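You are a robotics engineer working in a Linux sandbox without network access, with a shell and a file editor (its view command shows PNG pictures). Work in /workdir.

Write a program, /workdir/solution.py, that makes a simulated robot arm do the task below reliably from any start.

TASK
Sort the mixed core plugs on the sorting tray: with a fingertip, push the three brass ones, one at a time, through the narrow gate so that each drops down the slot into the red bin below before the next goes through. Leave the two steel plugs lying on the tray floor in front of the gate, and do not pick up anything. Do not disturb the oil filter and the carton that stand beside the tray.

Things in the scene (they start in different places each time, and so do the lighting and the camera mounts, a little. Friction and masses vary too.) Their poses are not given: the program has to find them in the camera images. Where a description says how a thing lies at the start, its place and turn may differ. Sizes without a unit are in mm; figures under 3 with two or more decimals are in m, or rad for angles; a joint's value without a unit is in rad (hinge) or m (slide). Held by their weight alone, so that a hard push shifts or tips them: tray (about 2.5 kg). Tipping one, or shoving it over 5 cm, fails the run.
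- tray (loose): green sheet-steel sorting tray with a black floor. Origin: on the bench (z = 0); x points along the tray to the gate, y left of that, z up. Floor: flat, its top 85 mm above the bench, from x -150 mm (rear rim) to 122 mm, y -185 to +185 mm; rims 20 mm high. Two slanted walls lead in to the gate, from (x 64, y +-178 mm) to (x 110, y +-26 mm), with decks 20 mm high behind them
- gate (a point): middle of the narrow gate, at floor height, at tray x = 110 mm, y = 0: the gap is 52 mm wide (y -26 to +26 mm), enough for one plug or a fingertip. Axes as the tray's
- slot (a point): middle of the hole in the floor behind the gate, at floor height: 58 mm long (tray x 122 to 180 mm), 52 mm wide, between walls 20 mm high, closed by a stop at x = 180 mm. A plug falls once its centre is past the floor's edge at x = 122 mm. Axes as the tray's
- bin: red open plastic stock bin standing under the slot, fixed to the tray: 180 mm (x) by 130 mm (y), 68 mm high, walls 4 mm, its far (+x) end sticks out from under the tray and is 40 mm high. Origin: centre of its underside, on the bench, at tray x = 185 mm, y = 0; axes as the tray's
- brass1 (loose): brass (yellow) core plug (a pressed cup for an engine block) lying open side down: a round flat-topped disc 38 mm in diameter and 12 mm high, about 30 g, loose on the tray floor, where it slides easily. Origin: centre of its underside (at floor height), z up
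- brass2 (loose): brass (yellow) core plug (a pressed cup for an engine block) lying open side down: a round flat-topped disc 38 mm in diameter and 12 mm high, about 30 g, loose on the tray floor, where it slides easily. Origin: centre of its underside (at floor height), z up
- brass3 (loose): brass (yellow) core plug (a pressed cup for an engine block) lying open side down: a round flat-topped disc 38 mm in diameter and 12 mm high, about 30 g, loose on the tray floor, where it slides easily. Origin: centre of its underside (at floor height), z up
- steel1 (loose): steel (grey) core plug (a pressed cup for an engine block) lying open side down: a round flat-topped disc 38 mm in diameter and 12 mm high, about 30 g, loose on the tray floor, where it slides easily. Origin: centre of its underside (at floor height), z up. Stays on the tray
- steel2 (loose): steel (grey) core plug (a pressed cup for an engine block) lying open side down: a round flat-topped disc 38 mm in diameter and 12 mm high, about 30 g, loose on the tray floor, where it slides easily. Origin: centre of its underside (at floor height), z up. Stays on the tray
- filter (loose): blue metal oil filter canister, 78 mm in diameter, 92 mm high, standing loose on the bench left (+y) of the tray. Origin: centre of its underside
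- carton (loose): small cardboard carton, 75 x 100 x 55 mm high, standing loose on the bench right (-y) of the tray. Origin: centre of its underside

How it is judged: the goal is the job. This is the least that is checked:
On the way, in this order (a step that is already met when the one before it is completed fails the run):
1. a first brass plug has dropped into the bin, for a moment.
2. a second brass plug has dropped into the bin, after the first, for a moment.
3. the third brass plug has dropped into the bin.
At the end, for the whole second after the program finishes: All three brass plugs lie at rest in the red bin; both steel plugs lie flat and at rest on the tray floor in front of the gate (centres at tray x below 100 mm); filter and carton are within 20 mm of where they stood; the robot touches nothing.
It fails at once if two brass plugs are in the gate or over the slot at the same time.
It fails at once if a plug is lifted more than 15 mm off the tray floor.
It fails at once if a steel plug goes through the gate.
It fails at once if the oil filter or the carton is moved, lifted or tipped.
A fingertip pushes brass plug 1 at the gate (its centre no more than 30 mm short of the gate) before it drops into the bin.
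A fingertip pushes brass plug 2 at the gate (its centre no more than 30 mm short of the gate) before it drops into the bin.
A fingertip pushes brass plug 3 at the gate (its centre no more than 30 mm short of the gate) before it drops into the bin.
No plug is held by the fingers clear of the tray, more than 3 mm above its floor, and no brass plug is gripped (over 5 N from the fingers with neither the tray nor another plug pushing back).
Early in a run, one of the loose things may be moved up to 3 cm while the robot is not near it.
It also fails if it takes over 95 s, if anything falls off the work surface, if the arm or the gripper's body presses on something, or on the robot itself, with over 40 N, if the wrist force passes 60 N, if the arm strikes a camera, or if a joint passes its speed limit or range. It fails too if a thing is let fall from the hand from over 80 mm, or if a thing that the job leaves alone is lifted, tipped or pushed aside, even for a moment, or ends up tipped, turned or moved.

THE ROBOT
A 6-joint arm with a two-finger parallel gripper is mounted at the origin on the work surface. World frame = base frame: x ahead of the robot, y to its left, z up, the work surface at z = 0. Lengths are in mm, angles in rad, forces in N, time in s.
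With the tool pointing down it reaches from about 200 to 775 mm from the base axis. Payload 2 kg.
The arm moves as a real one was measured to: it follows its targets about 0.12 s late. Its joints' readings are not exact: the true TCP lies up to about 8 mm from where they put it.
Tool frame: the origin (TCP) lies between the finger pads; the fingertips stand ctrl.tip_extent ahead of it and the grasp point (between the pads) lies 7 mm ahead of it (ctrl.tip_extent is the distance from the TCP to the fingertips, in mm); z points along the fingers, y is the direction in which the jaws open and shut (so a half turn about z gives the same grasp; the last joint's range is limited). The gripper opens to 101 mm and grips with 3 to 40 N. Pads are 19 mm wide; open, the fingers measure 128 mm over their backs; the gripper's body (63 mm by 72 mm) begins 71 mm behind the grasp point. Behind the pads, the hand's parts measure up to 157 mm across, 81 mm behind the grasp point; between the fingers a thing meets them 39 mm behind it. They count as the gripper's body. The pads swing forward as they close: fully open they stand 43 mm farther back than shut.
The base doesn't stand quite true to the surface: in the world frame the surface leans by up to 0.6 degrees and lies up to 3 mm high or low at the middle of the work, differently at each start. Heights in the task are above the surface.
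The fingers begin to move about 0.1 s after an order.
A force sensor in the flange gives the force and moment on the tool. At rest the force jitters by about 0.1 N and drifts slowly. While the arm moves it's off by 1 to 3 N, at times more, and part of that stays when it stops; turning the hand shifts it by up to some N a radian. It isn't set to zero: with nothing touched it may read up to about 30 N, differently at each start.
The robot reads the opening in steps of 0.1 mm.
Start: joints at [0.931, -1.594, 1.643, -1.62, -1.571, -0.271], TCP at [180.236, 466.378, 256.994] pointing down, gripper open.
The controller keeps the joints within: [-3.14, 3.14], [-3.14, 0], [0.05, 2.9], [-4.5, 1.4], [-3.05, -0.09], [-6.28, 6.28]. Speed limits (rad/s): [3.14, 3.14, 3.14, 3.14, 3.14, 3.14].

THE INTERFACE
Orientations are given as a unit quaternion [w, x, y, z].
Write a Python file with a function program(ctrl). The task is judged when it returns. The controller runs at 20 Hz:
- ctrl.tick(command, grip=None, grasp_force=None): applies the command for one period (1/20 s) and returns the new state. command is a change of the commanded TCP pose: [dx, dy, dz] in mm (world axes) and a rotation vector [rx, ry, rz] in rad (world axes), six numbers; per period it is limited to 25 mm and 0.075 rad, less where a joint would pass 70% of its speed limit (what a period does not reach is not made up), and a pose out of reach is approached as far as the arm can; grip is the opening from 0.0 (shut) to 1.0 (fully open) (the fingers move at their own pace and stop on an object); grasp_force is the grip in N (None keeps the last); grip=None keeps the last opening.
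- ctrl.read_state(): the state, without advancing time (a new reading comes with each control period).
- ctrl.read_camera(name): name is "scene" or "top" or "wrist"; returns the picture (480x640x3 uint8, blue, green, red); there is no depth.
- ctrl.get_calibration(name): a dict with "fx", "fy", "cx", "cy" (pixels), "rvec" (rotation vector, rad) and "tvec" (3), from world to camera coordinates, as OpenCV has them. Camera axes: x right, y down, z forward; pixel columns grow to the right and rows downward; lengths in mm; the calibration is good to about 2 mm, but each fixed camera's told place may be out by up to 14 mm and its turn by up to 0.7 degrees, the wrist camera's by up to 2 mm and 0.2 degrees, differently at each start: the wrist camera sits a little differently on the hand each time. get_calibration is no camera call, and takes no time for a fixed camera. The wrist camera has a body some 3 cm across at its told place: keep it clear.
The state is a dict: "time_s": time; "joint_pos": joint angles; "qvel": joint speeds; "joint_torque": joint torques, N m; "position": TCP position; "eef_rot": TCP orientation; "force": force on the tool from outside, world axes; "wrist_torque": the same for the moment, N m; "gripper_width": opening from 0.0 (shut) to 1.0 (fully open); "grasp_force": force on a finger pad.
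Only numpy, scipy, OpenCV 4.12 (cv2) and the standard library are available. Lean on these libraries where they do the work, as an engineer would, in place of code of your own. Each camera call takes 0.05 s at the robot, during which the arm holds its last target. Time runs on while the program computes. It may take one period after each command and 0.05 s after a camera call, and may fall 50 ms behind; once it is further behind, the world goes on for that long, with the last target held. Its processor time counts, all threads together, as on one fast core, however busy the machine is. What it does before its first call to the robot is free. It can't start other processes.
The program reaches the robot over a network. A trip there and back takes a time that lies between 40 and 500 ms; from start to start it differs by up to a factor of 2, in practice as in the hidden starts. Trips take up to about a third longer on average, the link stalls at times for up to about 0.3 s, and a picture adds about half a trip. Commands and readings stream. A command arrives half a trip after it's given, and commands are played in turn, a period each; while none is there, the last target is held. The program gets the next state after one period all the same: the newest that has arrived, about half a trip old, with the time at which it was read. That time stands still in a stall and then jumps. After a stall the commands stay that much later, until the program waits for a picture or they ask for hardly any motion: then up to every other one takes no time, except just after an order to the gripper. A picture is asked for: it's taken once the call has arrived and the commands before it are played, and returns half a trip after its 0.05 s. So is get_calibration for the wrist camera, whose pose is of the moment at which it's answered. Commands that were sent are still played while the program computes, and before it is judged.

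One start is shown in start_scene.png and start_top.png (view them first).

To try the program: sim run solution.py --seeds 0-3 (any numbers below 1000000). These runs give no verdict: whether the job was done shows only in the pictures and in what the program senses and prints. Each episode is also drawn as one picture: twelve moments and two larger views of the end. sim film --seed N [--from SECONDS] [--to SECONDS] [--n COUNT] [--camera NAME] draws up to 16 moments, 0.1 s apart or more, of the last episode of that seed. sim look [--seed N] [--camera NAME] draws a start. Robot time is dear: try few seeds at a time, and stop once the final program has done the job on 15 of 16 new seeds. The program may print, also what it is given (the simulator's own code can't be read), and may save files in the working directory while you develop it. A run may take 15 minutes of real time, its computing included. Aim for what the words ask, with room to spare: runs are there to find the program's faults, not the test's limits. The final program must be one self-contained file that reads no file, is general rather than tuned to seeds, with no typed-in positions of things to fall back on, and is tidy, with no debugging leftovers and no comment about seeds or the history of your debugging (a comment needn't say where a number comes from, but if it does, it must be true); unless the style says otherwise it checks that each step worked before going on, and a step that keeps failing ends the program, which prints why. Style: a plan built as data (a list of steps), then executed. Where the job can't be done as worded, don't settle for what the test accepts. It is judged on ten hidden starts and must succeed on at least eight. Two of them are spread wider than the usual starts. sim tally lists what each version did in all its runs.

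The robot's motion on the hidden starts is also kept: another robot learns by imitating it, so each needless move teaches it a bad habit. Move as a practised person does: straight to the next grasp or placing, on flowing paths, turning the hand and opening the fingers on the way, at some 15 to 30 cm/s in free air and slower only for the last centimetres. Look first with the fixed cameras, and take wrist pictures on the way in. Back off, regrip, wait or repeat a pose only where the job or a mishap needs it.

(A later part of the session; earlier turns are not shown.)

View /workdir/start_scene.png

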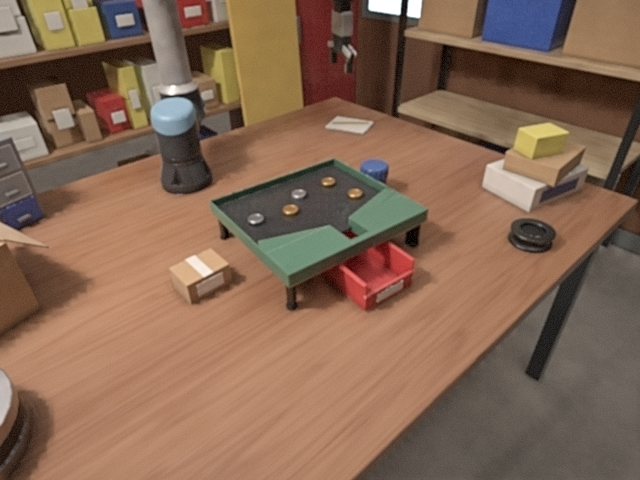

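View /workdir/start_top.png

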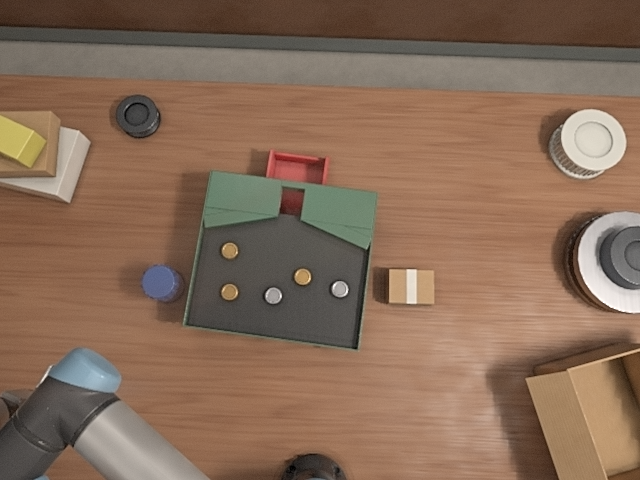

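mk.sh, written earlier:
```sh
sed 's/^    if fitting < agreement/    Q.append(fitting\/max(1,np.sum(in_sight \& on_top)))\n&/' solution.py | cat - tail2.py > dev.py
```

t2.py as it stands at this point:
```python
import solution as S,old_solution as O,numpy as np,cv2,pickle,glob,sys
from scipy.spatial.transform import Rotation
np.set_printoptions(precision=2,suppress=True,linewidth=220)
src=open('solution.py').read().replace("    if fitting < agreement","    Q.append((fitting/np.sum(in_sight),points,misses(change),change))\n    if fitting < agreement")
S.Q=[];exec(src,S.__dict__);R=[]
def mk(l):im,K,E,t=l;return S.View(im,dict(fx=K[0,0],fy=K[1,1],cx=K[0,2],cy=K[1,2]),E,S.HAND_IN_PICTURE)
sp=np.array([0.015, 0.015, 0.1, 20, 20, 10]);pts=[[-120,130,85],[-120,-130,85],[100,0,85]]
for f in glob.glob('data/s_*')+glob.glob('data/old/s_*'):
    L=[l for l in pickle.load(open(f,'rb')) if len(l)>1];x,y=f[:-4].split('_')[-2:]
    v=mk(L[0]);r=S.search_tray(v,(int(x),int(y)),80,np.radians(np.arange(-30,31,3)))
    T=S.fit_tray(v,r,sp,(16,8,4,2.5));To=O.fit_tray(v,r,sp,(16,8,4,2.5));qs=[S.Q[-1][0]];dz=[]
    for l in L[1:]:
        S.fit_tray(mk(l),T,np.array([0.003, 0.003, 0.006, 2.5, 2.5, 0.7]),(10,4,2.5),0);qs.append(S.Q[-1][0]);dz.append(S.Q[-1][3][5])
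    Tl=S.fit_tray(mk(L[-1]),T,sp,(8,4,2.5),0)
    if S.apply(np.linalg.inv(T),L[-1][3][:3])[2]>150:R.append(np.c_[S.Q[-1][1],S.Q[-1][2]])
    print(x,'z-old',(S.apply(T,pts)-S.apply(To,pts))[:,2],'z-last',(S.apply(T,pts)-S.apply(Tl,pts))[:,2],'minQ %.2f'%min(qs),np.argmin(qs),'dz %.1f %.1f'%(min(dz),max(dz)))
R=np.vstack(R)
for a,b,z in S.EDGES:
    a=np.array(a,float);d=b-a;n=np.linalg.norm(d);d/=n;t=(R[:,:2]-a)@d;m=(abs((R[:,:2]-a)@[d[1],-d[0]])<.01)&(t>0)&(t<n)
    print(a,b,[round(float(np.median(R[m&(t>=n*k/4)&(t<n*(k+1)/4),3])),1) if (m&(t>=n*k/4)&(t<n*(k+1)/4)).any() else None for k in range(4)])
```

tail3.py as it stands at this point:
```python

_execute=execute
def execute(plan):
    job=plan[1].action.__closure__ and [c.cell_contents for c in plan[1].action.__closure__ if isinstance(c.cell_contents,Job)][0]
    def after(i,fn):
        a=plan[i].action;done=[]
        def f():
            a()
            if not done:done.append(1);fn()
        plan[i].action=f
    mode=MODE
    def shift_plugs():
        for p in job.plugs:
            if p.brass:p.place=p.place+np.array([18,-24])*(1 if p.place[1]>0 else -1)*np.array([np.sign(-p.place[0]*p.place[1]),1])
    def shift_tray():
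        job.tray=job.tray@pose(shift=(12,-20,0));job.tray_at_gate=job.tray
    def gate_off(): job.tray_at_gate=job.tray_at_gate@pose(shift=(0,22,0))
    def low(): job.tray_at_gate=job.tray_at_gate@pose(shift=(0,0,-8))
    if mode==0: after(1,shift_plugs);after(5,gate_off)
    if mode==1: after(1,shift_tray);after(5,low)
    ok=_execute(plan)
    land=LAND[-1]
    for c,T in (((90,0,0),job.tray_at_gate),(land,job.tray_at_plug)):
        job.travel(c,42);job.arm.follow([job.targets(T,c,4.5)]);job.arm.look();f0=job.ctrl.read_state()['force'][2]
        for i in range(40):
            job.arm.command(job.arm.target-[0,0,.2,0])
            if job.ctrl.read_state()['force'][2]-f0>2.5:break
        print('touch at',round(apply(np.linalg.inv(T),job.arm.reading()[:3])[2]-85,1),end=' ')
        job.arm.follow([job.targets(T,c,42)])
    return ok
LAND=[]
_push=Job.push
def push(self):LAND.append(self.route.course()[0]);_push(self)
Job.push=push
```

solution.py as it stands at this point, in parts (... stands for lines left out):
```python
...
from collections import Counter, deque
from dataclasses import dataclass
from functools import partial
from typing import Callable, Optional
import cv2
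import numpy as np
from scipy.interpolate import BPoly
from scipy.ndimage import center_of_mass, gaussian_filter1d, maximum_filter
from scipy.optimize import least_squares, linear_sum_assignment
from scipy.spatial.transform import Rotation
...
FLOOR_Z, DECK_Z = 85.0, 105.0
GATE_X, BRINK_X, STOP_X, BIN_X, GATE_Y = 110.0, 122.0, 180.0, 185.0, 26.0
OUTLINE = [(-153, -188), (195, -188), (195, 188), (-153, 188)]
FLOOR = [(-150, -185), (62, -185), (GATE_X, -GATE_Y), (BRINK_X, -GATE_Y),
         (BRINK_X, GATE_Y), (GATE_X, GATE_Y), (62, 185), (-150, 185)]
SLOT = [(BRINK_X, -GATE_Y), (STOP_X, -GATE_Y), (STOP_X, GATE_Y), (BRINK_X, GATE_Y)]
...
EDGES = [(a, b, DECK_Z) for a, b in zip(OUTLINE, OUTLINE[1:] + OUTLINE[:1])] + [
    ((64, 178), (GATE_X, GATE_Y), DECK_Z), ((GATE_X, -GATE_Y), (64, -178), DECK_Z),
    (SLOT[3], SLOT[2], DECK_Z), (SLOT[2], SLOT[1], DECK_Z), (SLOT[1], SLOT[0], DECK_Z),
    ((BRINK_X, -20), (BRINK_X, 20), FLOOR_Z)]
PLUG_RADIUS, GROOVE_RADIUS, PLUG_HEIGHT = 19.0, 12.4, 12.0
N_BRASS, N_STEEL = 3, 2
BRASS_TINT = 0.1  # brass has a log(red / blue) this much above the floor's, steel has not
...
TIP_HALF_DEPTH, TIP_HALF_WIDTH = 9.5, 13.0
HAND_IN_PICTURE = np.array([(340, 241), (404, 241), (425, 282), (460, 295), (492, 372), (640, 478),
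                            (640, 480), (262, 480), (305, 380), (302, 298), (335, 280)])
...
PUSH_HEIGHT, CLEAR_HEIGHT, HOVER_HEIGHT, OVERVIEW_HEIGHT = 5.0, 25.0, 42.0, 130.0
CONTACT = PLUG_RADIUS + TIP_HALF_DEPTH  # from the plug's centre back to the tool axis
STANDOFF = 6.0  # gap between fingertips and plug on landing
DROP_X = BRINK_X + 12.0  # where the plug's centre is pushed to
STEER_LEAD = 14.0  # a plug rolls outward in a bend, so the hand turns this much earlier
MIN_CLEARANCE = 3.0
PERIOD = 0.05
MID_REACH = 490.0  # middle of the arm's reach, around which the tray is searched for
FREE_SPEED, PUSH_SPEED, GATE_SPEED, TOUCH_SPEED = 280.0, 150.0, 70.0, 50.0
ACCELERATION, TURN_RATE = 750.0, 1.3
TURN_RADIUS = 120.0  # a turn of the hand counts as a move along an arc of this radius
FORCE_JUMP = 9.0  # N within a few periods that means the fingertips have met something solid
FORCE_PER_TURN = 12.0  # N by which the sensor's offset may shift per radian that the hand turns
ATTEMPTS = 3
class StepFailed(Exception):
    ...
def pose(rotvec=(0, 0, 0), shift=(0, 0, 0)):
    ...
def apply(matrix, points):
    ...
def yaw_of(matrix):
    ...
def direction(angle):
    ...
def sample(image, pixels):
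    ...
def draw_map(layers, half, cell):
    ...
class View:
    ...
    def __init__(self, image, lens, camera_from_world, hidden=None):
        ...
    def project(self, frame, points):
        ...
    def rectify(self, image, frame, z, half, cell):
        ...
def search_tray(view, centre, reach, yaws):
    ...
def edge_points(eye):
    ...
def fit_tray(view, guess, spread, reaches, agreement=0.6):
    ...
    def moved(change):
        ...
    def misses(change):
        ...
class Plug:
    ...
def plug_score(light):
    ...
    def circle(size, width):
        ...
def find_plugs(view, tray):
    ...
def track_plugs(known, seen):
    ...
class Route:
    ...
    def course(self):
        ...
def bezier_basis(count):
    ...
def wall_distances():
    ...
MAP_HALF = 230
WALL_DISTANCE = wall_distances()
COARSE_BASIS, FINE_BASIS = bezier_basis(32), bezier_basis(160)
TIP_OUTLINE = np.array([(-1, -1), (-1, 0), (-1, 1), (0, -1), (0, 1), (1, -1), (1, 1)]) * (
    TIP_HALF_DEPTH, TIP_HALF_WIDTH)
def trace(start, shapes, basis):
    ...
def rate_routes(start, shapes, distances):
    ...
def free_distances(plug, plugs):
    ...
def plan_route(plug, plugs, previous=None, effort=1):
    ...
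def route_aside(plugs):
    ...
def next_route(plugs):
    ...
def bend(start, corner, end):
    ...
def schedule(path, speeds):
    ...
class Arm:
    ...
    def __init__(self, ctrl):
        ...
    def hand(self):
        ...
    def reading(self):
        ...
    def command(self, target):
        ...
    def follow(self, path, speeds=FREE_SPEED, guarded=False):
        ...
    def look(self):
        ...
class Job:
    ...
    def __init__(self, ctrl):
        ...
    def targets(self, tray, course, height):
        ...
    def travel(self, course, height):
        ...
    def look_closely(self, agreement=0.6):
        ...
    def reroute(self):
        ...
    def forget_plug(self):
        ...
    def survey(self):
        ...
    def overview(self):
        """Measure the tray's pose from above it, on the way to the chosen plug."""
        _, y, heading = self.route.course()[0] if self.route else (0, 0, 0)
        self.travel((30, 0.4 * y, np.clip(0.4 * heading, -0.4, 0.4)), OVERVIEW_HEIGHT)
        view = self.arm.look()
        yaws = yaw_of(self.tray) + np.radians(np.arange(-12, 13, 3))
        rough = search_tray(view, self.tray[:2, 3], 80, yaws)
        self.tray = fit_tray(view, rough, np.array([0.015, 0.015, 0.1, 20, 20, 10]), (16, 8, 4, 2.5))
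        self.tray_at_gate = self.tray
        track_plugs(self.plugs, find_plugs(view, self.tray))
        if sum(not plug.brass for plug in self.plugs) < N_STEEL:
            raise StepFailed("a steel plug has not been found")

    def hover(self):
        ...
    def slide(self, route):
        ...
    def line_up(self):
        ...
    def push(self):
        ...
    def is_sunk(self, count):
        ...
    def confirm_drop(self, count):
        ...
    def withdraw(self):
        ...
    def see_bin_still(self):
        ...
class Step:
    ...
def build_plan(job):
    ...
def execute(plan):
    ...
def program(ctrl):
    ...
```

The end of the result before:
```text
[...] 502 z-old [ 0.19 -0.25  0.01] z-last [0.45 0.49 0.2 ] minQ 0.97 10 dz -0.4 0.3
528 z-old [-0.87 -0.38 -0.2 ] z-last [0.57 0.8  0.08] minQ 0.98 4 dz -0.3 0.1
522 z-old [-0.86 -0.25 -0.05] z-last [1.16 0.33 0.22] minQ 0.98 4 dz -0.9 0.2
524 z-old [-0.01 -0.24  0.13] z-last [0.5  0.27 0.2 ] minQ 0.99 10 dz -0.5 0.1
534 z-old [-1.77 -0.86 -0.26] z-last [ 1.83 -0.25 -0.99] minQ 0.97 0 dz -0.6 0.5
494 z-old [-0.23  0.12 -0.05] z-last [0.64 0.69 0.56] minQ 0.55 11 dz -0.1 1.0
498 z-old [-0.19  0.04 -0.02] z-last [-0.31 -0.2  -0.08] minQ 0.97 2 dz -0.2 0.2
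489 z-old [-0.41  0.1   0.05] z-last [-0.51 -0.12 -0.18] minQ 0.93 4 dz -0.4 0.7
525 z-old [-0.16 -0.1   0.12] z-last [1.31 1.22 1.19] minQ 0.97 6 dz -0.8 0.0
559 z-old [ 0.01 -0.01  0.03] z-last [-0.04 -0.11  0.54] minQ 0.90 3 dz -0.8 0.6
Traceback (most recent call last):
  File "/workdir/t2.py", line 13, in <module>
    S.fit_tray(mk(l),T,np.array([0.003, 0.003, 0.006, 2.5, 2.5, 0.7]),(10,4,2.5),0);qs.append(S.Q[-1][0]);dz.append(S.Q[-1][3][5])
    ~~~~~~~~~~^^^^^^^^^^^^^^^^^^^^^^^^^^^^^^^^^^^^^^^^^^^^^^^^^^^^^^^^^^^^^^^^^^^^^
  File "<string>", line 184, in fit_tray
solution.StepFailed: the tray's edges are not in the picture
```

```bash
cd /workdir; python3 - <<'E'
s=open('t2.py').read()
s=s.replace("        S.fit_tray(mk(l),T,np.array([0.003, 0.003, 0.006, 2.5, 2.5, 0.7]),(10,4,2.5),0);qs","        try:S.fit_tray(mk(l),T,np.array([0.003, 0.003, 0.006, 2.5, 2.5, 0.7]),(10,4,2.5),0)\n        except S.StepFailed:print('X',f,len(qs),S.apply(np.linalg.inv(T),l[3][:3]),l[3][3]-S.yaw_of(T))\n        N.append(len(S.Q[-1][1]));qs").replace("R=[]","R=[];N=[]").replace("    Tl=S.fit_tray(mk(L[-1]),T,sp,(8,4,2.5),0)","    try:Tl=S.fit_tray(mk(L[-1]),T,sp,(8,4,2.5),0)\n    except S.StepFailed:Tl=T")+"print(sorted(N)[:20])"
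open('t2.py','w').write(s)
E
python3 t2.py | tail -n +12
```

```text
X data/old/s_531_-125.pkl 9 [-126.83   -5.35  127.54] -0.0010347740792993054
X data/old/s_531_-125.pkl 14 [-125.72   -5.88   89.95] -0.00767319974573577
531 z-old [-0.08 -0.05  0.01] z-last [0. 0. 0.] minQ 0.25 13 dz -0.6 0.4
542 z-old [-0.01  0.01  0.01] z-last [0.53 0.   0.61] minQ 0.95 6 dz -0.8 0.3
499 z-old [-0.17  0.05  0.04] z-last [ 0.39 -0.78  0.57] minQ 0.98 2 dz -0.9 0.2
515 z-old [-0.08 -0.15 -0.11] z-last [-0.47 -0.23 -0.28] minQ 0.97 0 dz -0.4 0.3
561 z-old [ 0.    0.   -0.01] z-last [-0.06  0.1  -0.02] minQ 0.92 3 dz -0.8 0.2
493 z-old [-0.45  0.31 -0.13] z-last [-0.6  -0.74 -0.62] minQ 0.31 14 dz -0.7 0.4
X data/old/s_551_168.pkl 11 [-58.52 138.3   89.58] -1.0834832388297833
551 z-old [-0.3   0.26 -0.06] z-last [-1.37 -1.05 -0.93] minQ 0.18 6 dz -0.4 1.5
541 z-old [0. 0. 0.] z-last [ 0.04  0.1  -0.07] minQ 0.94 6 dz -0.9 0.0
525 z-old [-0.19 -0.13  0.15] z-last [ 0.23 -0.2   0.02] minQ 0.97 2 dz -0.6 0.0
489 z-old [-0.45  0.12  0.03] z-last [-0.6  0.5 -0.2] minQ 0.91 4 dz -0.2 0.2
[-153. -188.] (195, -188) [-0.0, -0.0, 0.0, 0.3]
[ 195. -188.] (195, 188) [0.0, -0.0, -0.0, 0.0]
[195. 188.] (-153, 188) [-0.0, -0.0, -0.0, -0.0]
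[-153.  188.] (-153, -188) [0.2, 0.0, None, -0.0]
[ 64. 178.] (110.0, 26.0) [-0.0, -0.0, -0.0, -0.0]
[110. -26.] (64, -178) [0.0, 0.0, -0.0, -0.0]
[122.  26.] (180.0, 26.0) [-0.2, -0.2, -0.2, -0.2]
[180.  26.] (180.0, -26.0) [-0.1, -0.1, 0.0, 0.0]
[180. -26.] (122.0, -26.0) [None, None, None, None]
[122. -20.] (122.0, 20) [None, None, None, None]
[15, 16, 37, 37, 37, 37, 37, 37, 46, 52, 55, 57, 59, 60, 60, 60, 61, 61, 62, 62]
```

```bash
cd /workdir; sed -i 's/self.travel((30, 0.4 \* y, np.clip(0.4 \* heading, -0.4, 0.4))/self.travel((30, 0.25 * y, np.clip(0.3 * heading, -0.25, 0.25))/' solution.py; sed -i 's/np.sum(in_sight \\& on_top)/in_sight.sum()/' mk.sh; sh mk.sh; (cat dev.py tail3.py | sed 's/_push=Job.push/_push=Job.push/'; echo MODE=2) > dev3.py; sim run dev3.py --seeds 213,154 | grep -v drawn; cat solution.py; python3 -m pyflakes solution.py
```

```text
seed 213: ran (29.75 s, 0.24 s of it while the program computed)
  peaks (forces smoothed over 0.04 s; joint_speed as a share of its limit): {'wrist_N': 9.57, 'joint_speed': 0.48}
  printed:
     0.24 survey [517.7 125.4   7.6] -4.3 [(-48, 38, 's'), (-67, -116, 'B'), (-98, 101, 'B'), (-11, 128, 'B'), (48, -23, 's')]
     3.03 overview [535.  113.3   3.2] -5.8 [(-48, 38, 's'), (-67, -118, 'B'), (-98, 101, 'B'), (-10, 128, 'B'), (48, -24, 's')]
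     4.36 line up on brass plug 1 [-10.7 128.1] clr 5.4 head -59 [-1.4  1.6  0.1] | jump 3.4
     9.36 line up on brass plug 2 [-98.2 100.6] clr 5.6 head -4 [-1.6 -0.4  0. ] | jump 3.2
    14.83 line up on brass plug 3 [ -67.1 -116.3] clr 5.4 head 63 [ 0.9 -3.7  0.2] | jump 3.3
    20.35 withdraw | 20.67 see the bin still | touch at 0.5 touch at 0.8 True moved [(0.3, 's', False), (0.1, 'B', True), (0.0, 'B', True), (0.2, 'B', True), (0.8, 's', False)]
    Q [1.0, 0.99, 0.97, 0.97, 1.0, 0.97, 1.0, 0.97, 0.99]
seed 154: ran (33.42 s, 1.37 s of it while the program computed)
  peaks (forces smoothed over 0.04 s; joint_speed as a share of its limit): {'wrist_N': 13.94, 'joint_speed': 0.49}
  printed:
     0.92 survey [505.4 -28.5  -1.1] -13.9 [(30, -94, 'B'), (61, 7, 's'), (-51, -27, 'B'), (-40, 41, 's'), (-89, -94, 'B')]
     3.98 overview [528.3 -38.2   0.5] -14.6 [(29, -95, 'B'), (60, 6, 's'), (-51, -27, 'B'), (-40, 42, 's'), (-89, -94, 'B')]
    10.39 line up on brass plug 1 [-51.7 -26.8] clr 7.0 head 13 [-0.9 -0.5  0.1] | jump 3.0
    14.76 line up on brass plug 2 [ 28.6 -94.6] clr 6.8 head 71 [-1.  -0.7  0.1] | jump 3.1
    19.64 line up on brass plug 3 [-89.6 -94.7] clr 6.9 head 33 [-1.3 -1.4  0.1] | jump 2.7
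    23.96 withdraw | 24.24 see the bin still | touch at -0.1 touch at 0.3 True moved [(1.5, 'B', True), (58.2, 's', True), (0.9, 'B', True), (0.7, 's', False), (1.1, 'B', True)]
    Q [1.0, 0.98, 1.0, 1.0, 1.0, 0.98, 1.0, 0.99, 0.98, 0.99, 0.99]
2 run
"""Push the three brass core plugs through the tray's gate and leave the steel ones be.

The top camera finds the tray and the plugs. Wrist pictures, fitted to the tray's edges,
then place them relative to the hand, height and lean included. Each brass plug is pushed
by the flat side of the shut fingertips along one smooth route around the other plugs,
the hand turning with the route. A steel plug is touched only if it bars every route, and is
then slid aside on the floor. Lengths are in mm, angles in rad, poses are 4x4 matrices.
"""
from collections import Counter, deque
from dataclasses import dataclass
from functools import partial
from typing import Callable, Optional

import cv2
import numpy as np
from scipy.interpolate import BPoly
from scipy.ndimage import center_of_mass, gaussian_filter1d, maximum_filter
from scipy.optimize import least_squares, linear_sum_assignment
from scipy.spatial.transform import Rotation

# The tray, in its own frame.
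FLOOR_Z, DECK_Z = 85.0, 105.0
GATE_X, BRINK_X, STOP_X, BIN_X, GATE_Y = 110.0, 122.0, 180.0, 185.0, 26.0
OUTLINE = [(-153, -188), (195, -188), (195, 188), (-153, 188)]
FLOOR = [(-150, -185), (62, -185), (GATE_X, -GATE_Y), (BRINK_X, -GATE_Y),
         (BRINK_X, GATE_Y), (GATE_X, GATE_Y), (62, 185), (-150, 185)]
SLOT = [(BRINK_X, -GATE_Y), (STOP_X, -GATE_Y), (STOP_X, GATE_Y), (BRINK_X, GATE_Y)]
# Edges to fit: start, end (with the greener side on the left) and height.
EDGES = [(a, b, DECK_Z) for a, b in zip(OUTLINE, OUTLINE[1:] + OUTLINE[:1])] + [
    ((64, 178), (GATE_X, GATE_Y), DECK_Z), ((GATE_X, -GATE_Y), (64, -178), DECK_Z),
    (SLOT[3], SLOT[2], DECK_Z), (SLOT[2], SLOT[1], DECK_Z), (SLOT[1], SLOT[0], DECK_Z),
    ((BRINK_X, -20), (BRINK_X, 20), FLOOR_Z)]
PLUG_RADIUS, GROOVE_RADIUS, PLUG_HEIGHT = 19.0, 12.4, 12.0
N_BRASS, N_STEEL = 3, 2
BRASS_TINT = 0.1  # brass has a log(red / blue) this much above the floor's, steel has not

# The shut fingertips, and the part of the wrist picture that the hand hides.
TIP_HALF_DEPTH, TIP_HALF_WIDTH = 9.5, 13.0
HAND_IN_PICTURE = np.array([(340, 241), (404, 241), (425, 282), (460, 295), (492, 372), (640, 478),
                            (640, 480), (262, 480), (305, 380), (302, 298), (335, 280)])

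# Pushing. Heights are those of the fingertips above the tray floor.
PUSH_HEIGHT, CLEAR_HEIGHT, HOVER_HEIGHT, OVERVIEW_HEIGHT = 5.0, 25.0, 42.0, 130.0
CONTACT = PLUG_RADIUS + TIP_HALF_DEPTH  # from the plug's centre back to the tool axis
STANDOFF = 6.0  # gap between fingertips and plug on landing
DROP_X = BRINK_X + 12.0  # where the plug's centre is pushed to
STEER_LEAD = 14.0  # a plug rolls outward in a bend, so the hand turns this much earlier
MIN_CLEARANCE = 3.0

PERIOD = 0.05
MID_REACH = 490.0  # middle of the arm's reach, around which the tray is searched for
FREE_SPEED, PUSH_SPEED, GATE_SPEED, TOUCH_SPEED = 280.0, 150.0, 70.0, 50.0
ACCELERATION, TURN_RATE = 750.0, 1.3
TURN_RADIUS = 120.0  # a turn of the hand counts as a move along an arc of this radius
FORCE_JUMP = 9.0  # N within a few periods that means the fingertips have met something solid
FORCE_PER_TURN = 12.0  # N by which the sensor's offset may shift per radian that the hand turns
ATTEMPTS = 3


class StepFailed(Exception):
    """A step did not have the effect it should have."""


# ---------------------------------------------------------------- geometry

def pose(rotvec=(0, 0, 0), shift=(0, 0, 0)):
    matrix = np.eye(4)
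    matrix[:3, :3] = Rotation.from_rotvec(rotvec).as_matrix()
    matrix[:3, 3] = shift
    return matrix


def apply(matrix, points):
    return np.asarray(points, float) @ matrix[:3, :3].T + matrix[:3, 3]


def yaw_of(matrix):
    return np.arctan2(matrix[1, 0], matrix[0, 0])


def direction(angle):
    return np.stack([np.cos(angle), np.sin(angle)], axis=-1)


def sample(image, pixels):
    """Bilinear lookup at a (rows, columns, 2) array of pixel positions."""
    return cv2.remap(image, pixels.astype(np.float32), None, cv2.INTER_LINEAR,
                     borderMode=cv2.BORDER_REPLICATE)


def draw_map(layers, half, cell):
    """A square map centred on the tray's origin, painted with (value, polygon) layers."""
    canvas = np.zeros((2 * half // cell + 1,) * 2, np.float32)
    for value, polygon in layers:
        corners = np.round((np.array(polygon) + half) / cell * 16).astype(np.int32)
        cv2.fillPoly(canvas, [corners], value, shift=4)
    return canvas


# ---------------------------------------------------------------- vision

class View:
    """A picture and the camera that took it."""

    def __init__(self, image, lens, camera_from_world, hidden=None):
        self.image = image
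        self.lens = np.array([[lens["fx"], 0, lens["cx"]], [0, lens["fy"], lens["cy"]], [0, 0, 1]])
        self.camera_from_world = camera_from_world
        blue, green, red = cv2.split(image.astype(np.float32))
        self.greenness = green - red - 3 * np.maximum(blue - green - 5, 0)
        self.clear = np.zeros(image.shape[:2], np.float32)
        self.clear[3:-3, 3:-3] = 1
        if hidden is not None:
            cv2.fillPoly(self.clear, [hidden], 0)

    def project(self, frame, points):
        rays = apply(self.camera_from_world @ frame, points) @ self.lens.T
        return rays[..., :2] / rays[..., 2:]

    def rectify(self, image, frame, z, half, cell):
        """The image as a map of the plane at height z of the frame (x along the columns)."""
        grid = np.array([[cell, 0, -half], [0, cell, -half], [0, 0, z], [0, 0, 1]])
        homography = self.lens @ (self.camera_from_world @ frame)[:3] @ grid
        return cv2.warpPerspective(image, homography, (2 * half // cell + 1,) * 2,
                                   flags=cv2.INTER_LINEAR | cv2.WARP_INVERSE_MAP)


def search_tray(view, centre, reach, yaws):
    """Rough pose of the tray within reach of centre, by matching its colour pattern."""
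    half, cell = 200, 4
    pattern = draw_map([(2, OUTLINE), (1, FLOOR), (0, SLOT)], half, cell)
    shade = (np.clip(view.greenness / 25, -1, 1) + 1) * view.clear
    matches = []
    for yaw in yaws:
        frame = pose((0, 0, yaw), (*centre, 0))
        seen, clear = (view.rectify(image, frame, DECK_Z, half + reach, cell)
                       for image in (shade, view.clear))
        score = (2 * cv2.matchTemplate(seen, pattern, cv2.TM_CCORR)
                 - cv2.matchTemplate(clear, pattern ** 2, cv2.TM_CCORR))
        _, best, _, (column, row) = cv2.minMaxLoc(score)
        matches.append((best, frame @ pose(shift=(column * cell - reach, row * cell - reach, 0))))
    return max(matches, key=lambda match: match[0])[1]


def edge_points(eye):
    """Points and directions of the edges that stand in outline, their faces turned from the eye."""
    points, tangents = [], []
    for start, end, z in EDGES:
        length = np.linalg.norm(np.subtract(end, start))
        along = np.subtract(end, start) / length
        if (eye[:2] - start) @ (along[1], -along[0]) < 0.03 * (eye[2] - z):
            for distance in np.arange(7, length - 6, 5):
                points.append((*(start + distance * along), z))
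                tangents.append((*along, 0))
    return np.array(points), np.array(tangents)


def fit_tray(view, guess, spread, reaches, agreement=0.6):
    """Refine the tray's pose on its edges, searching ever fewer pixels across them.

    spread says how far the guess may be out: three turns and three shifts. agreement is the
    share of the edges in sight that must end up fitting.
    """
    def moved(change):
        return guess @ pose(change[:3], change[3:] + (0, 0, FLOOR_Z)) @ pose(shift=(0, 0, -FLOOR_Z))

    def misses(change):
        return np.sum((view.project(moved(change), points) - found) * normals, axis=1)

    change = np.zeros(6)
    for reach in reaches:
        tray = moved(change)
        points, tangents = edge_points(np.linalg.inv(view.camera_from_world @ tray)[:3, 3])
        pixels = view.project(tray, points)
        normals = (view.project(tray, points + tangents) - pixels)[:, ::-1] * (-1, 1)
        normals /= np.linalg.norm(normals, axis=1, keepdims=True)
        offsets = np.arange(-reach - 2, reach + 2.1, 0.25)
        scans = pixels[:, None] + offsets[:, None] * normals[:, None]
        fall = -4 * gaussian_filter1d(sample(view.greenness, scans), 3, axis=1, order=1)
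        offset = offsets[fall.argmax(axis=1)]
        in_sight = sample(view.clear, scans).min(axis=1) > 0.99
        good = in_sight & (fall.max(axis=1) > 2) & (abs(offset) <= reach)
        if good.sum() < 15:
            raise StepFailed("the tray's edges are not in the picture")
        found = (pixels + offset[:, None] * normals)[good]
        points, normals = points[good], normals[good]
        weights = 1.0
        for _ in range(3):
            change = least_squares(lambda c: np.r_[weights * misses(c), 2 * c / spread],
                                   change, x_scale=spread, method="lm").x
            weights = 1 / np.hypot(1, 5 * misses(change) / reach)
    fitting = np.sum(abs(misses(change)) < 2)
    if fitting < agreement * in_sight.sum():
        raise StepFailed("the tray's edges are not where they should be")
    return moved(change)


@dataclass(eq=False)
class Plug:
    place: np.ndarray  # tray x, y
    brass: bool
    fresh: bool = True  # seen in the latest picture


def plug_score(light):
    """For each cell of a 1 mm map, how well a plug fits there: a bright disc with a dark groove."""
    y, x = np.mgrid[-22:23, -22:23]
    radius = np.hypot(x, y) + 1e-9

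    def circle(size, width):
        band = np.exp(-((radius - size) / width) ** 2)
        return band / band.sum()

    inward_rise = (0.6 * circle(PLUG_RADIUS - 1, 1.2)
                   + 0.2 * (circle(GROOVE_RADIUS - 1.1, 0.8) - circle(GROOVE_RADIUS + 1.1, 0.8)))
    smooth = cv2.GaussianBlur(light, (0, 0), 0.7)
    slope_x, slope_y = cv2.Sobel(smooth, -1, 1, 0) / 8, cv2.Sobel(smooth, -1, 0, 1) / 8
    steepness = np.hypot(slope_x, slope_y) + 0.02
    return -(cv2.filter2D(slope_x / steepness, -1, inward_rise * x / radius)
             + cv2.filter2D(slope_y / steepness, -1, inward_rise * y / radius))


def find_plugs(view, tray):
    """The plugs in sight on the tray floor."""
    half, z = 190, FLOOR_Z + PLUG_HEIGHT - 1
    colour = np.log(view.rectify(view.image, tray, z, half, 1).astype(np.float32) + 20)
    yellowness = colour[..., 2] - colour[..., 0]
    score = plug_score(colour[..., 1])
    clear = view.rectify(view.clear, tray, z, half, 1)
    floor = draw_map([(1, FLOOR)], half, 1) * clear > 0.99
    core = cv2.getStructuringElement(cv2.MORPH_ELLIPSE, (21, 21))
    possible = floor & (cv2.erode(draw_map([(1, FLOOR), (1, SLOT)], half, 1) * clear, core) > 0.99)
    grey = np.median(yellowness[floor])
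    plugs = []
    candidates = np.argwhere(possible & (score > 0.3) & (score == maximum_filter(score, 25)))
    for row, column in sorted(candidates.tolist(), key=lambda cell: -score[tuple(cell)]):
        peak = np.maximum(score[row - 2:row + 3, column - 2:column + 3] - 0.8 * score[row, column], 0)
        place = np.array([column, row]) - half - 2 + center_of_mass(peak.T)
        tint = np.percentile(cv2.getRectSubPix(yellowness, (29, 29), (column, row)), 80) - grey
        overlaps = any(np.linalg.norm(place - plug.place) < 1.85 * PLUG_RADIUS for plug in plugs)
        # Glare weakens a plug's outline, but nothing else on the floor is yellow.
        if not overlaps and (tint > BRASS_TINT or score[row, column] > 0.44):
            plugs.append(Plug(place, tint > BRASS_TINT))
    return plugs


def track_plugs(known, seen):
    """Update the known plugs from those seen, adding new ones of a kind that is not complete."""
    too_far = 60.0
    cost = np.array([[np.linalg.norm(old.place - new.place) + 25 * (old.brass != new.brass)
                      for new in seen] for old in known]).reshape(len(known), len(seen))
    unmatched = list(seen)
    for plug in known:
        plug.fresh = False
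    for i, j in zip(*linear_sum_assignment(np.minimum(cost, too_far))):
        if cost[i, j] < too_far:
            known[i].place, known[i].fresh = seen[j].place, True
            unmatched.remove(seen[j])
    for new in unmatched:
        kin = [plug for plug in known if plug.brass == new.brass]
        missing = [plug for plug in kin if not plug.fresh]
        if len(kin) < (N_BRASS if new.brass else N_STEEL):
            known.append(new)
        elif missing:
            nearest = min(missing, key=lambda plug: np.linalg.norm(plug.place - new.place))
            nearest.place, nearest.fresh = new.place, True


# ---------------------------------------------------------------- routes

@dataclass
class Route:
    """A Bezier curve for a plug's centre, from where it lies to where it is to go."""
    plug: Plug
    shape: np.ndarray  # the five control points that follow the plug's place
    cost: float
    clearance: float

    def course(self):
        """Places of the tool axis and headings of the hand, from the landing to the drop."""
        centres, headings, _ = trace(self.plug.place, self.shape[None], FINE_BASIS)
< truncated lines 303-397 >
... out of the brass ones' way."""
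    steel = sorted((plug for plug in plugs if not plug.brass),
                   key=lambda plug: np.linalg.norm(plug.place - (GATE_X, 0)))
    if not steel:
        raise StepFailed("no brass plug has a free route to the gate")
    blocker = steel[0]
    distances = free_distances(blocker, plugs)
    options = []
    for heading in np.radians([60, 80, 100, 120, -60, -80, -100, -120]):
        ends = blocker.place + np.arange(40, 111, 10)[:, None] * direction(heading)
        shapes = np.linspace(blocker.place, ends, 6, axis=1)[:, 1:]
        cost, clearance = rate_routes(blocker.place, shapes, distances)
        away = (np.linalg.norm(ends - (GATE_X, 0), axis=1) > 90) & (ends[:, 0] < GATE_X - 40)
        usable = away & (clearance >= MIN_CLEARANCE)
        if usable.any():
            i = usable.argmax()
            after = [Plug(ends[i], False), *steel[1:]]
            later = [plan_route(plug, after) for plug in plugs if plug.brass]
            if any(route.clearance >= MIN_CLEARANCE for route in later):
                options.append((cost[i] + sum(route.cost for route in later),
                                Route(blocker, shapes[i], cost[i], clearance[i])))
    if not options:
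        raise StepFailed("no brass plug has a free route to the gate, and none can be cleared")
    return min(options, key=lambda option: option[0])[1]


def next_route(plugs):
    """The easiest route of a brass plug to the slot; if all are blocked, one that clears the way."""
    if not any(plug.brass for plug in plugs):
        raise StepFailed("no brass plug is seen on the tray")
    for effort, wanted in ((1, 1.5 * MIN_CLEARANCE), (3, MIN_CLEARANCE)):
        route = min((plan_route(plug, plugs, effort=effort) for plug in plugs if plug.brass),
                    key=lambda candidate: candidate.cost)
        if route.clearance >= wanted:
            return route
    return route_aside(plugs)


# ---------------------------------------------------------------- motion

def bend(start, corner, end):
    """Points of a curve that leaves start towards corner and reaches end from it."""
    return BPoly(np.array([start, corner, end])[:, None], [0, 1])(np.linspace(0, 1, 16))


def schedule(path, speeds):
    """One target (x, y, z, yaw) per period along a path, from rest to rest within speed limits."""
    spans = np.linalg.norm(np.diff(path, axis=0) * (1, 1, 1, TURN_RADIUS), axis=1)
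    along = np.r_[0, np.cumsum(spans + 1e-6)]
    fine, step = np.linspace(0, along[-1], int(along[-1]) + 3, retstep=True)
    points = np.column_stack([np.interp(fine, along, column) for column in path.T])
    limit = np.interp(fine, along, np.broadcast_to(speeds, len(path)))
    limit = np.minimum(limit, TURN_RATE / (abs(np.gradient(points[:, 3], step)) + 1e-9))
    limit[[0, -1]] = 0
    ramp = 2 * ACCELERATION * fine
    squared = np.minimum(np.minimum.accumulate(limit ** 2 - ramp) + ramp,
                         np.minimum.accumulate((limit ** 2 + ramp)[::-1])[::-1] - ramp)
    speed = np.sqrt(np.maximum(squared, 0))
    times = np.r_[0, np.cumsum(2 * step / (speed[:-1] + speed[1:]))]
    ticks = np.linspace(0, times[-1], int(times[-1] / PERIOD) + 2)[1:]
    return np.column_stack([np.interp(ticks, times, column) for column in points.T])


class Arm:
    """The arm with its hand pointing down. Targets are the fingertips' x, y, z and the hand's yaw."""

    def __init__(self, ctrl):
        self.ctrl = ctrl
        self.lens = ctrl.get_calibration("wrist")
        self.camera_from_hand = pose(self.lens["rvec"], self.lens["tvec"]) @ self.hand()
        self.target = self.reading()

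    def hand(self):
        state = self.ctrl.read_state()
        return pose(Rotation.from_quat(state["eef_rot"], scalar_first=True).as_rotvec(), state["position"])

    def reading(self):
        hand = self.hand()
        return np.r_[hand[:3, 3] - (0, 0, self.ctrl.tip_extent), yaw_of(hand)]

    def command(self, target):
        x, y, z, yaw = target - self.target
        self.ctrl.tick([x, y, z, 0, 0, yaw], grip=0.0)
        self.target = target

    def follow(self, path, speeds=FREE_SPEED, guarded=False):
        """Move through the path's points. A guarded move draws back from anything solid."""
        sent, felt = [self.target], deque(maxlen=5)
        for target in schedule(np.vstack([self.target, path]), speeds):
            self.command(target)
            sent.append(target)
            felt.append((self.ctrl.read_state()["force"], yaw_of(self.hand())))
            (old_force, old_yaw), (force, yaw) = felt[0], felt[-1]
            jump = np.linalg.norm(force - old_force)
            if guarded and jump > FORCE_JUMP + FORCE_PER_TURN * abs(yaw - old_yaw):
                for earlier in sent[-2:-14:-1]:
                    self.command(earlier)
                raise StepFailed(f"the fingertips met {jump:.0f} N of resistance")

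    def look(self):
        """A wrist picture, taken once the arm has caught up with its target."""
        for _ in range(ATTEMPTS):
            for _ in range(3):
                self.command(self.target)
            image = self.ctrl.read_camera("wrist")
            if np.linalg.norm((self.reading() - self.target)[:3]) < 1.0:
                return View(image, self.lens, self.camera_from_hand @ np.linalg.inv(self.hand()),
                            HAND_IN_PICTURE)
        self.target = self.reading()
        raise StepFailed("the arm did not reach its target")


# ---------------------------------------------------------------- the job

class Job:
    """What is known of the scene, and the steps that act on it."""

    def __init__(self, ctrl):
        self.ctrl = ctrl
        self.arm = Arm(ctrl)
        # The arm's error differs from place to place, so the tray's pose is kept as measured
        # from above it, from behind the plug and at the gate.
        self.tray = self.tray_at_plug = self.tray_at_gate = None
        self.plugs = []
        self.route = None
        self.pushes = 0
        self.view = None  # the latest close look

    def targets(self, tray, course, height):
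        """Arm targets for (x, y, heading) rows in the tray's frame, at a height above its floor."""
        course = np.asarray(course, float)
        points = course.copy()
        points[..., 2] = FLOOR_Z + height
        return np.concatenate([apply(tray, points), course[..., 2:] + yaw_of(tray)], axis=-1)

    def travel(self, course, height):
        """Go to a place over the tray, in an arc that first rises clear of walls and plugs."""
        here = self.arm.target
        goal = self.targets(self.tray, course, height)
        rise = FLOOR_Z + HOVER_HEIGHT - apply(np.linalg.inv(self.tray), here[:3])[2]
        if rise > 10:
            corner = here + (0, 0, rise, 0)
            self.arm.follow(np.vstack([bend(here, corner, (corner + goal) / 2), goal]))
        else:
            self.arm.follow([goal])

    def look_closely(self, agreement=0.6):
        """Take a wrist picture, update the plugs from it, and return the tray's pose in it."""
        self.view = self.arm.look()
        spread = np.array([0.003, 0.003, 0.006, 2.5, 2.5, 0.7])
        tray = fit_tray(self.view, self.tray, spread, (10, 4, 2.5), agreement)
        if np.linalg.norm((tray - self.tray)[:3, 3]) > 8:
            raise StepFailed("the tray has moved")
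        track_plugs(self.plugs, find_plugs(self.view, tray))
        return tray

    def reroute(self):
        """Adapt the route to where the plugs now lie, or choose a new plug and route."""
        if self.route:
            adapted = plan_route(self.route.plug, self.plugs, self.route)
            if adapted.cost < 1.25 * self.route.cost and adapted.clearance >= MIN_CLEARANCE:
                self.route = adapted
                return
        self.route = next_route(self.plugs)

    def forget_plug(self):
        """Strike the chosen plug off the tray; it is taken up again if a picture shows it."""
        self.plugs.remove(self.route.plug)
        self.route = None

    def survey(self):
        """Find the tray and the plugs with the top camera, and choose the first plug."""
        lens = self.ctrl.get_calibration("top")
        view = View(self.ctrl.read_camera("top"), lens, pose(lens["rvec"], lens["tvec"]))
        rough = search_tray(view, (MID_REACH, 0), 340, np.radians(np.arange(-70, 71, 5)))
        self.tray = fit_tray(view, rough, np.array([0.005, 0.005, 0.1, 20, 20, 10]), (8, 4, 2))
        track_plugs(self.plugs, find_plugs(view, self.tray))
        self.reroute()

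    def overview(self):
        """Measure the tray's pose from above it, on the way to the chosen plug."""
        _, y, heading = self.route.course()[0] if self.route else (0, 0, 0)
        self.travel((30, 0.25 * y, np.clip(0.3 * heading, -0.25, 0.25)), OVERVIEW_HEIGHT)
        view = self.arm.look()
        yaws = yaw_of(self.tray) + np.radians(np.arange(-12, 13, 3))
        rough = search_tray(view, self.tray[:2, 3], 80, yaws)
        self.tray = fit_tray(view, rough, np.array([0.015, 0.015, 0.1, 20, 20, 10]), (16, 8, 4, 2.5))
        self.tray_at_gate = self.tray
        track_plugs(self.plugs, find_plugs(view, self.tray))
        if sum(not plug.brass for plug in self.plugs) < N_STEEL:
            raise StepFailed("a steel plug has not been found")

    def hover(self):
        """Hover behind the next plug to be pushed and see where exactly it lies."""
        self.reroute()
        for _ in range(ATTEMPTS):
            landing = self.route.course()[0]
            self.travel(landing, HOVER_HEIGHT)
            self.tray_at_plug = self.look_closely(agreement=0.75)
            self.reroute()
            if np.linalg.norm((self.route.course()[0] - landing) * (1, 1, 60)) < 45:
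                if not self.route.plug.fresh:
                    self.forget_plug()
                    raise StepFailed("the plug is not in front of the fingertips")
                return
        raise StepFailed("the route keeps changing")

    def slide(self, route):
        """Come down behind a plug and push it along its route."""
        course = route.course()
        share = np.linspace(0, 1 if route.plug.brass else 0, len(course))[:, None]
        path = ((1 - share) * self.targets(self.tray_at_plug, course, PUSH_HEIGHT)
                + share * self.targets(self.tray_at_gate, course, PUSH_HEIGHT))
        high, clear, low = (self.targets(self.tray_at_plug, course[0], height)
                            for height in (HOVER_HEIGHT - 5, CLEAR_HEIGHT, PUSH_HEIGHT + STANDOFF))
        descent = np.vstack([bend(self.arm.target, high, clear), bend(low, path[0], path[1])])
        descent_speeds = np.interp(descent[:, 2], (low[2] - 2, clear[2]), (TOUCH_SPEED, PUSH_SPEED))
        to_go = np.linalg.norm(path[2:, :2] - path[-1, :2], axis=1)
        push_speeds = np.interp(to_go, (35, 65), (GATE_SPEED, PUSH_SPEED))
        speeds = np.r_[PUSH_SPEED, descent_speeds, push_speeds]
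        self.arm.follow(np.vstack([descent, path[2:]]), speeds, guarded=True)

    def line_up(self):
        """Get behind the next brass plug, first sliding aside a steel one that bars every route."""
        for _ in range(N_STEEL + 1):
            self.hover()
            if self.route.plug.brass:
                return
            route, self.route = self.route, None
            self.slide(route)
            route.plug.place = route.shape[-1]
            self.arm.follow([self.arm.target - np.r_[STANDOFF * direction(self.arm.target[3]), 0, 0]])
            self.look_closely()
        raise StepFailed("the steel plugs still bar the way")

    def push(self):
        """Push the brass plug through the gate and over the brink of the slot."""
        route = self.route
        self.forget_plug()
        self.pushes += 1
        self.slide(route)

    def is_sunk(self, count):
        """Whether that many brass plugs have been pushed and have not been seen since."""
        return self.pushes >= count and sum(plug.brass for plug in self.plugs) <= N_BRASS - count

    def confirm_drop(self, count):
        """See that the plug has left the floor, so that the gate is free for the next."""
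        self.tray_at_gate = self.look_closely()
        if not self.is_sunk(count):
            raise StepFailed("the brass plug is still on the tray")

    def withdraw(self):
        """Lift the hand away and see that only the steel plugs are left."""
        self.travel((80, 0, 0), OVERVIEW_HEIGHT - 20)
        self.look_closely()
        if not self.is_sunk(N_BRASS):
            raise StepFailed("a brass plug is still on the tray")

    def see_bin_still(self):
        """Watch what can be seen of the bin until no plug rolls about in it."""
        frame = self.tray @ pose(shift=(BIN_X, 0, 0))
        for _ in range(10):
            earlier, self.view = self.view, self.arm.look()
            before, after = (cv2.GaussianBlur(view.rectify(view.image[..., 1], frame, PLUG_HEIGHT, 65, 1),
                                              (0, 0), 2) for view in (earlier, self.view))
            if np.sum(cv2.absdiff(before, after) > 20) < 40:
                return
        raise StepFailed("something keeps moving in the bin")


@dataclass
class Step:
    name: str
    action: Callable
    redo: int = 0  # how many of the steps before it are repeated if it fails
    recovery: Optional[Callable] = None  # what is done before trying again
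    achieved: Callable = lambda: False  # whether the step can be left out


def build_plan(job):
    plan = [Step("survey", job.survey), Step("overview", job.overview)]
    for number in range(1, N_BRASS + 1):
        sunk = partial(job.is_sunk, number)
        plan += [Step(f"line up on brass plug {number}", job.line_up, 0, job.overview, sunk),
                 Step(f"push brass plug {number}", job.push, 1, job.overview, sunk),
                 Step(f"confirm drop {number}", partial(job.confirm_drop, number), 2, job.overview)]
    return plan + [Step("withdraw", job.withdraw, 3, job.overview), Step("see the bin still", job.see_bin_still)]


def execute(plan):
    """Run the steps in turn; return whether all of them worked."""
    failures = Counter()
    index, recovery = 0, None
    while index < len(plan):
        step = plan[index]
        try:
            if recovery:
                recovery()
            if not step.achieved():
                step.action()
            index, recovery = index + 1, None
        except StepFailed as reason:
            print(f"{step.name} failed: {reason}")
            failures[step.name] += 1
            if failures[step.name] == ATTEMPTS:
                print(f"giving up: {step.name} failed {ATTEMPTS} times")
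                return False
            index, recovery = index - step.redo, step.recovery
    return True


def program(ctrl):
    if execute(build_plan(Job(ctrl))):
        print("done: the brass plugs went down the slot, the steel ones are on the tray")
```

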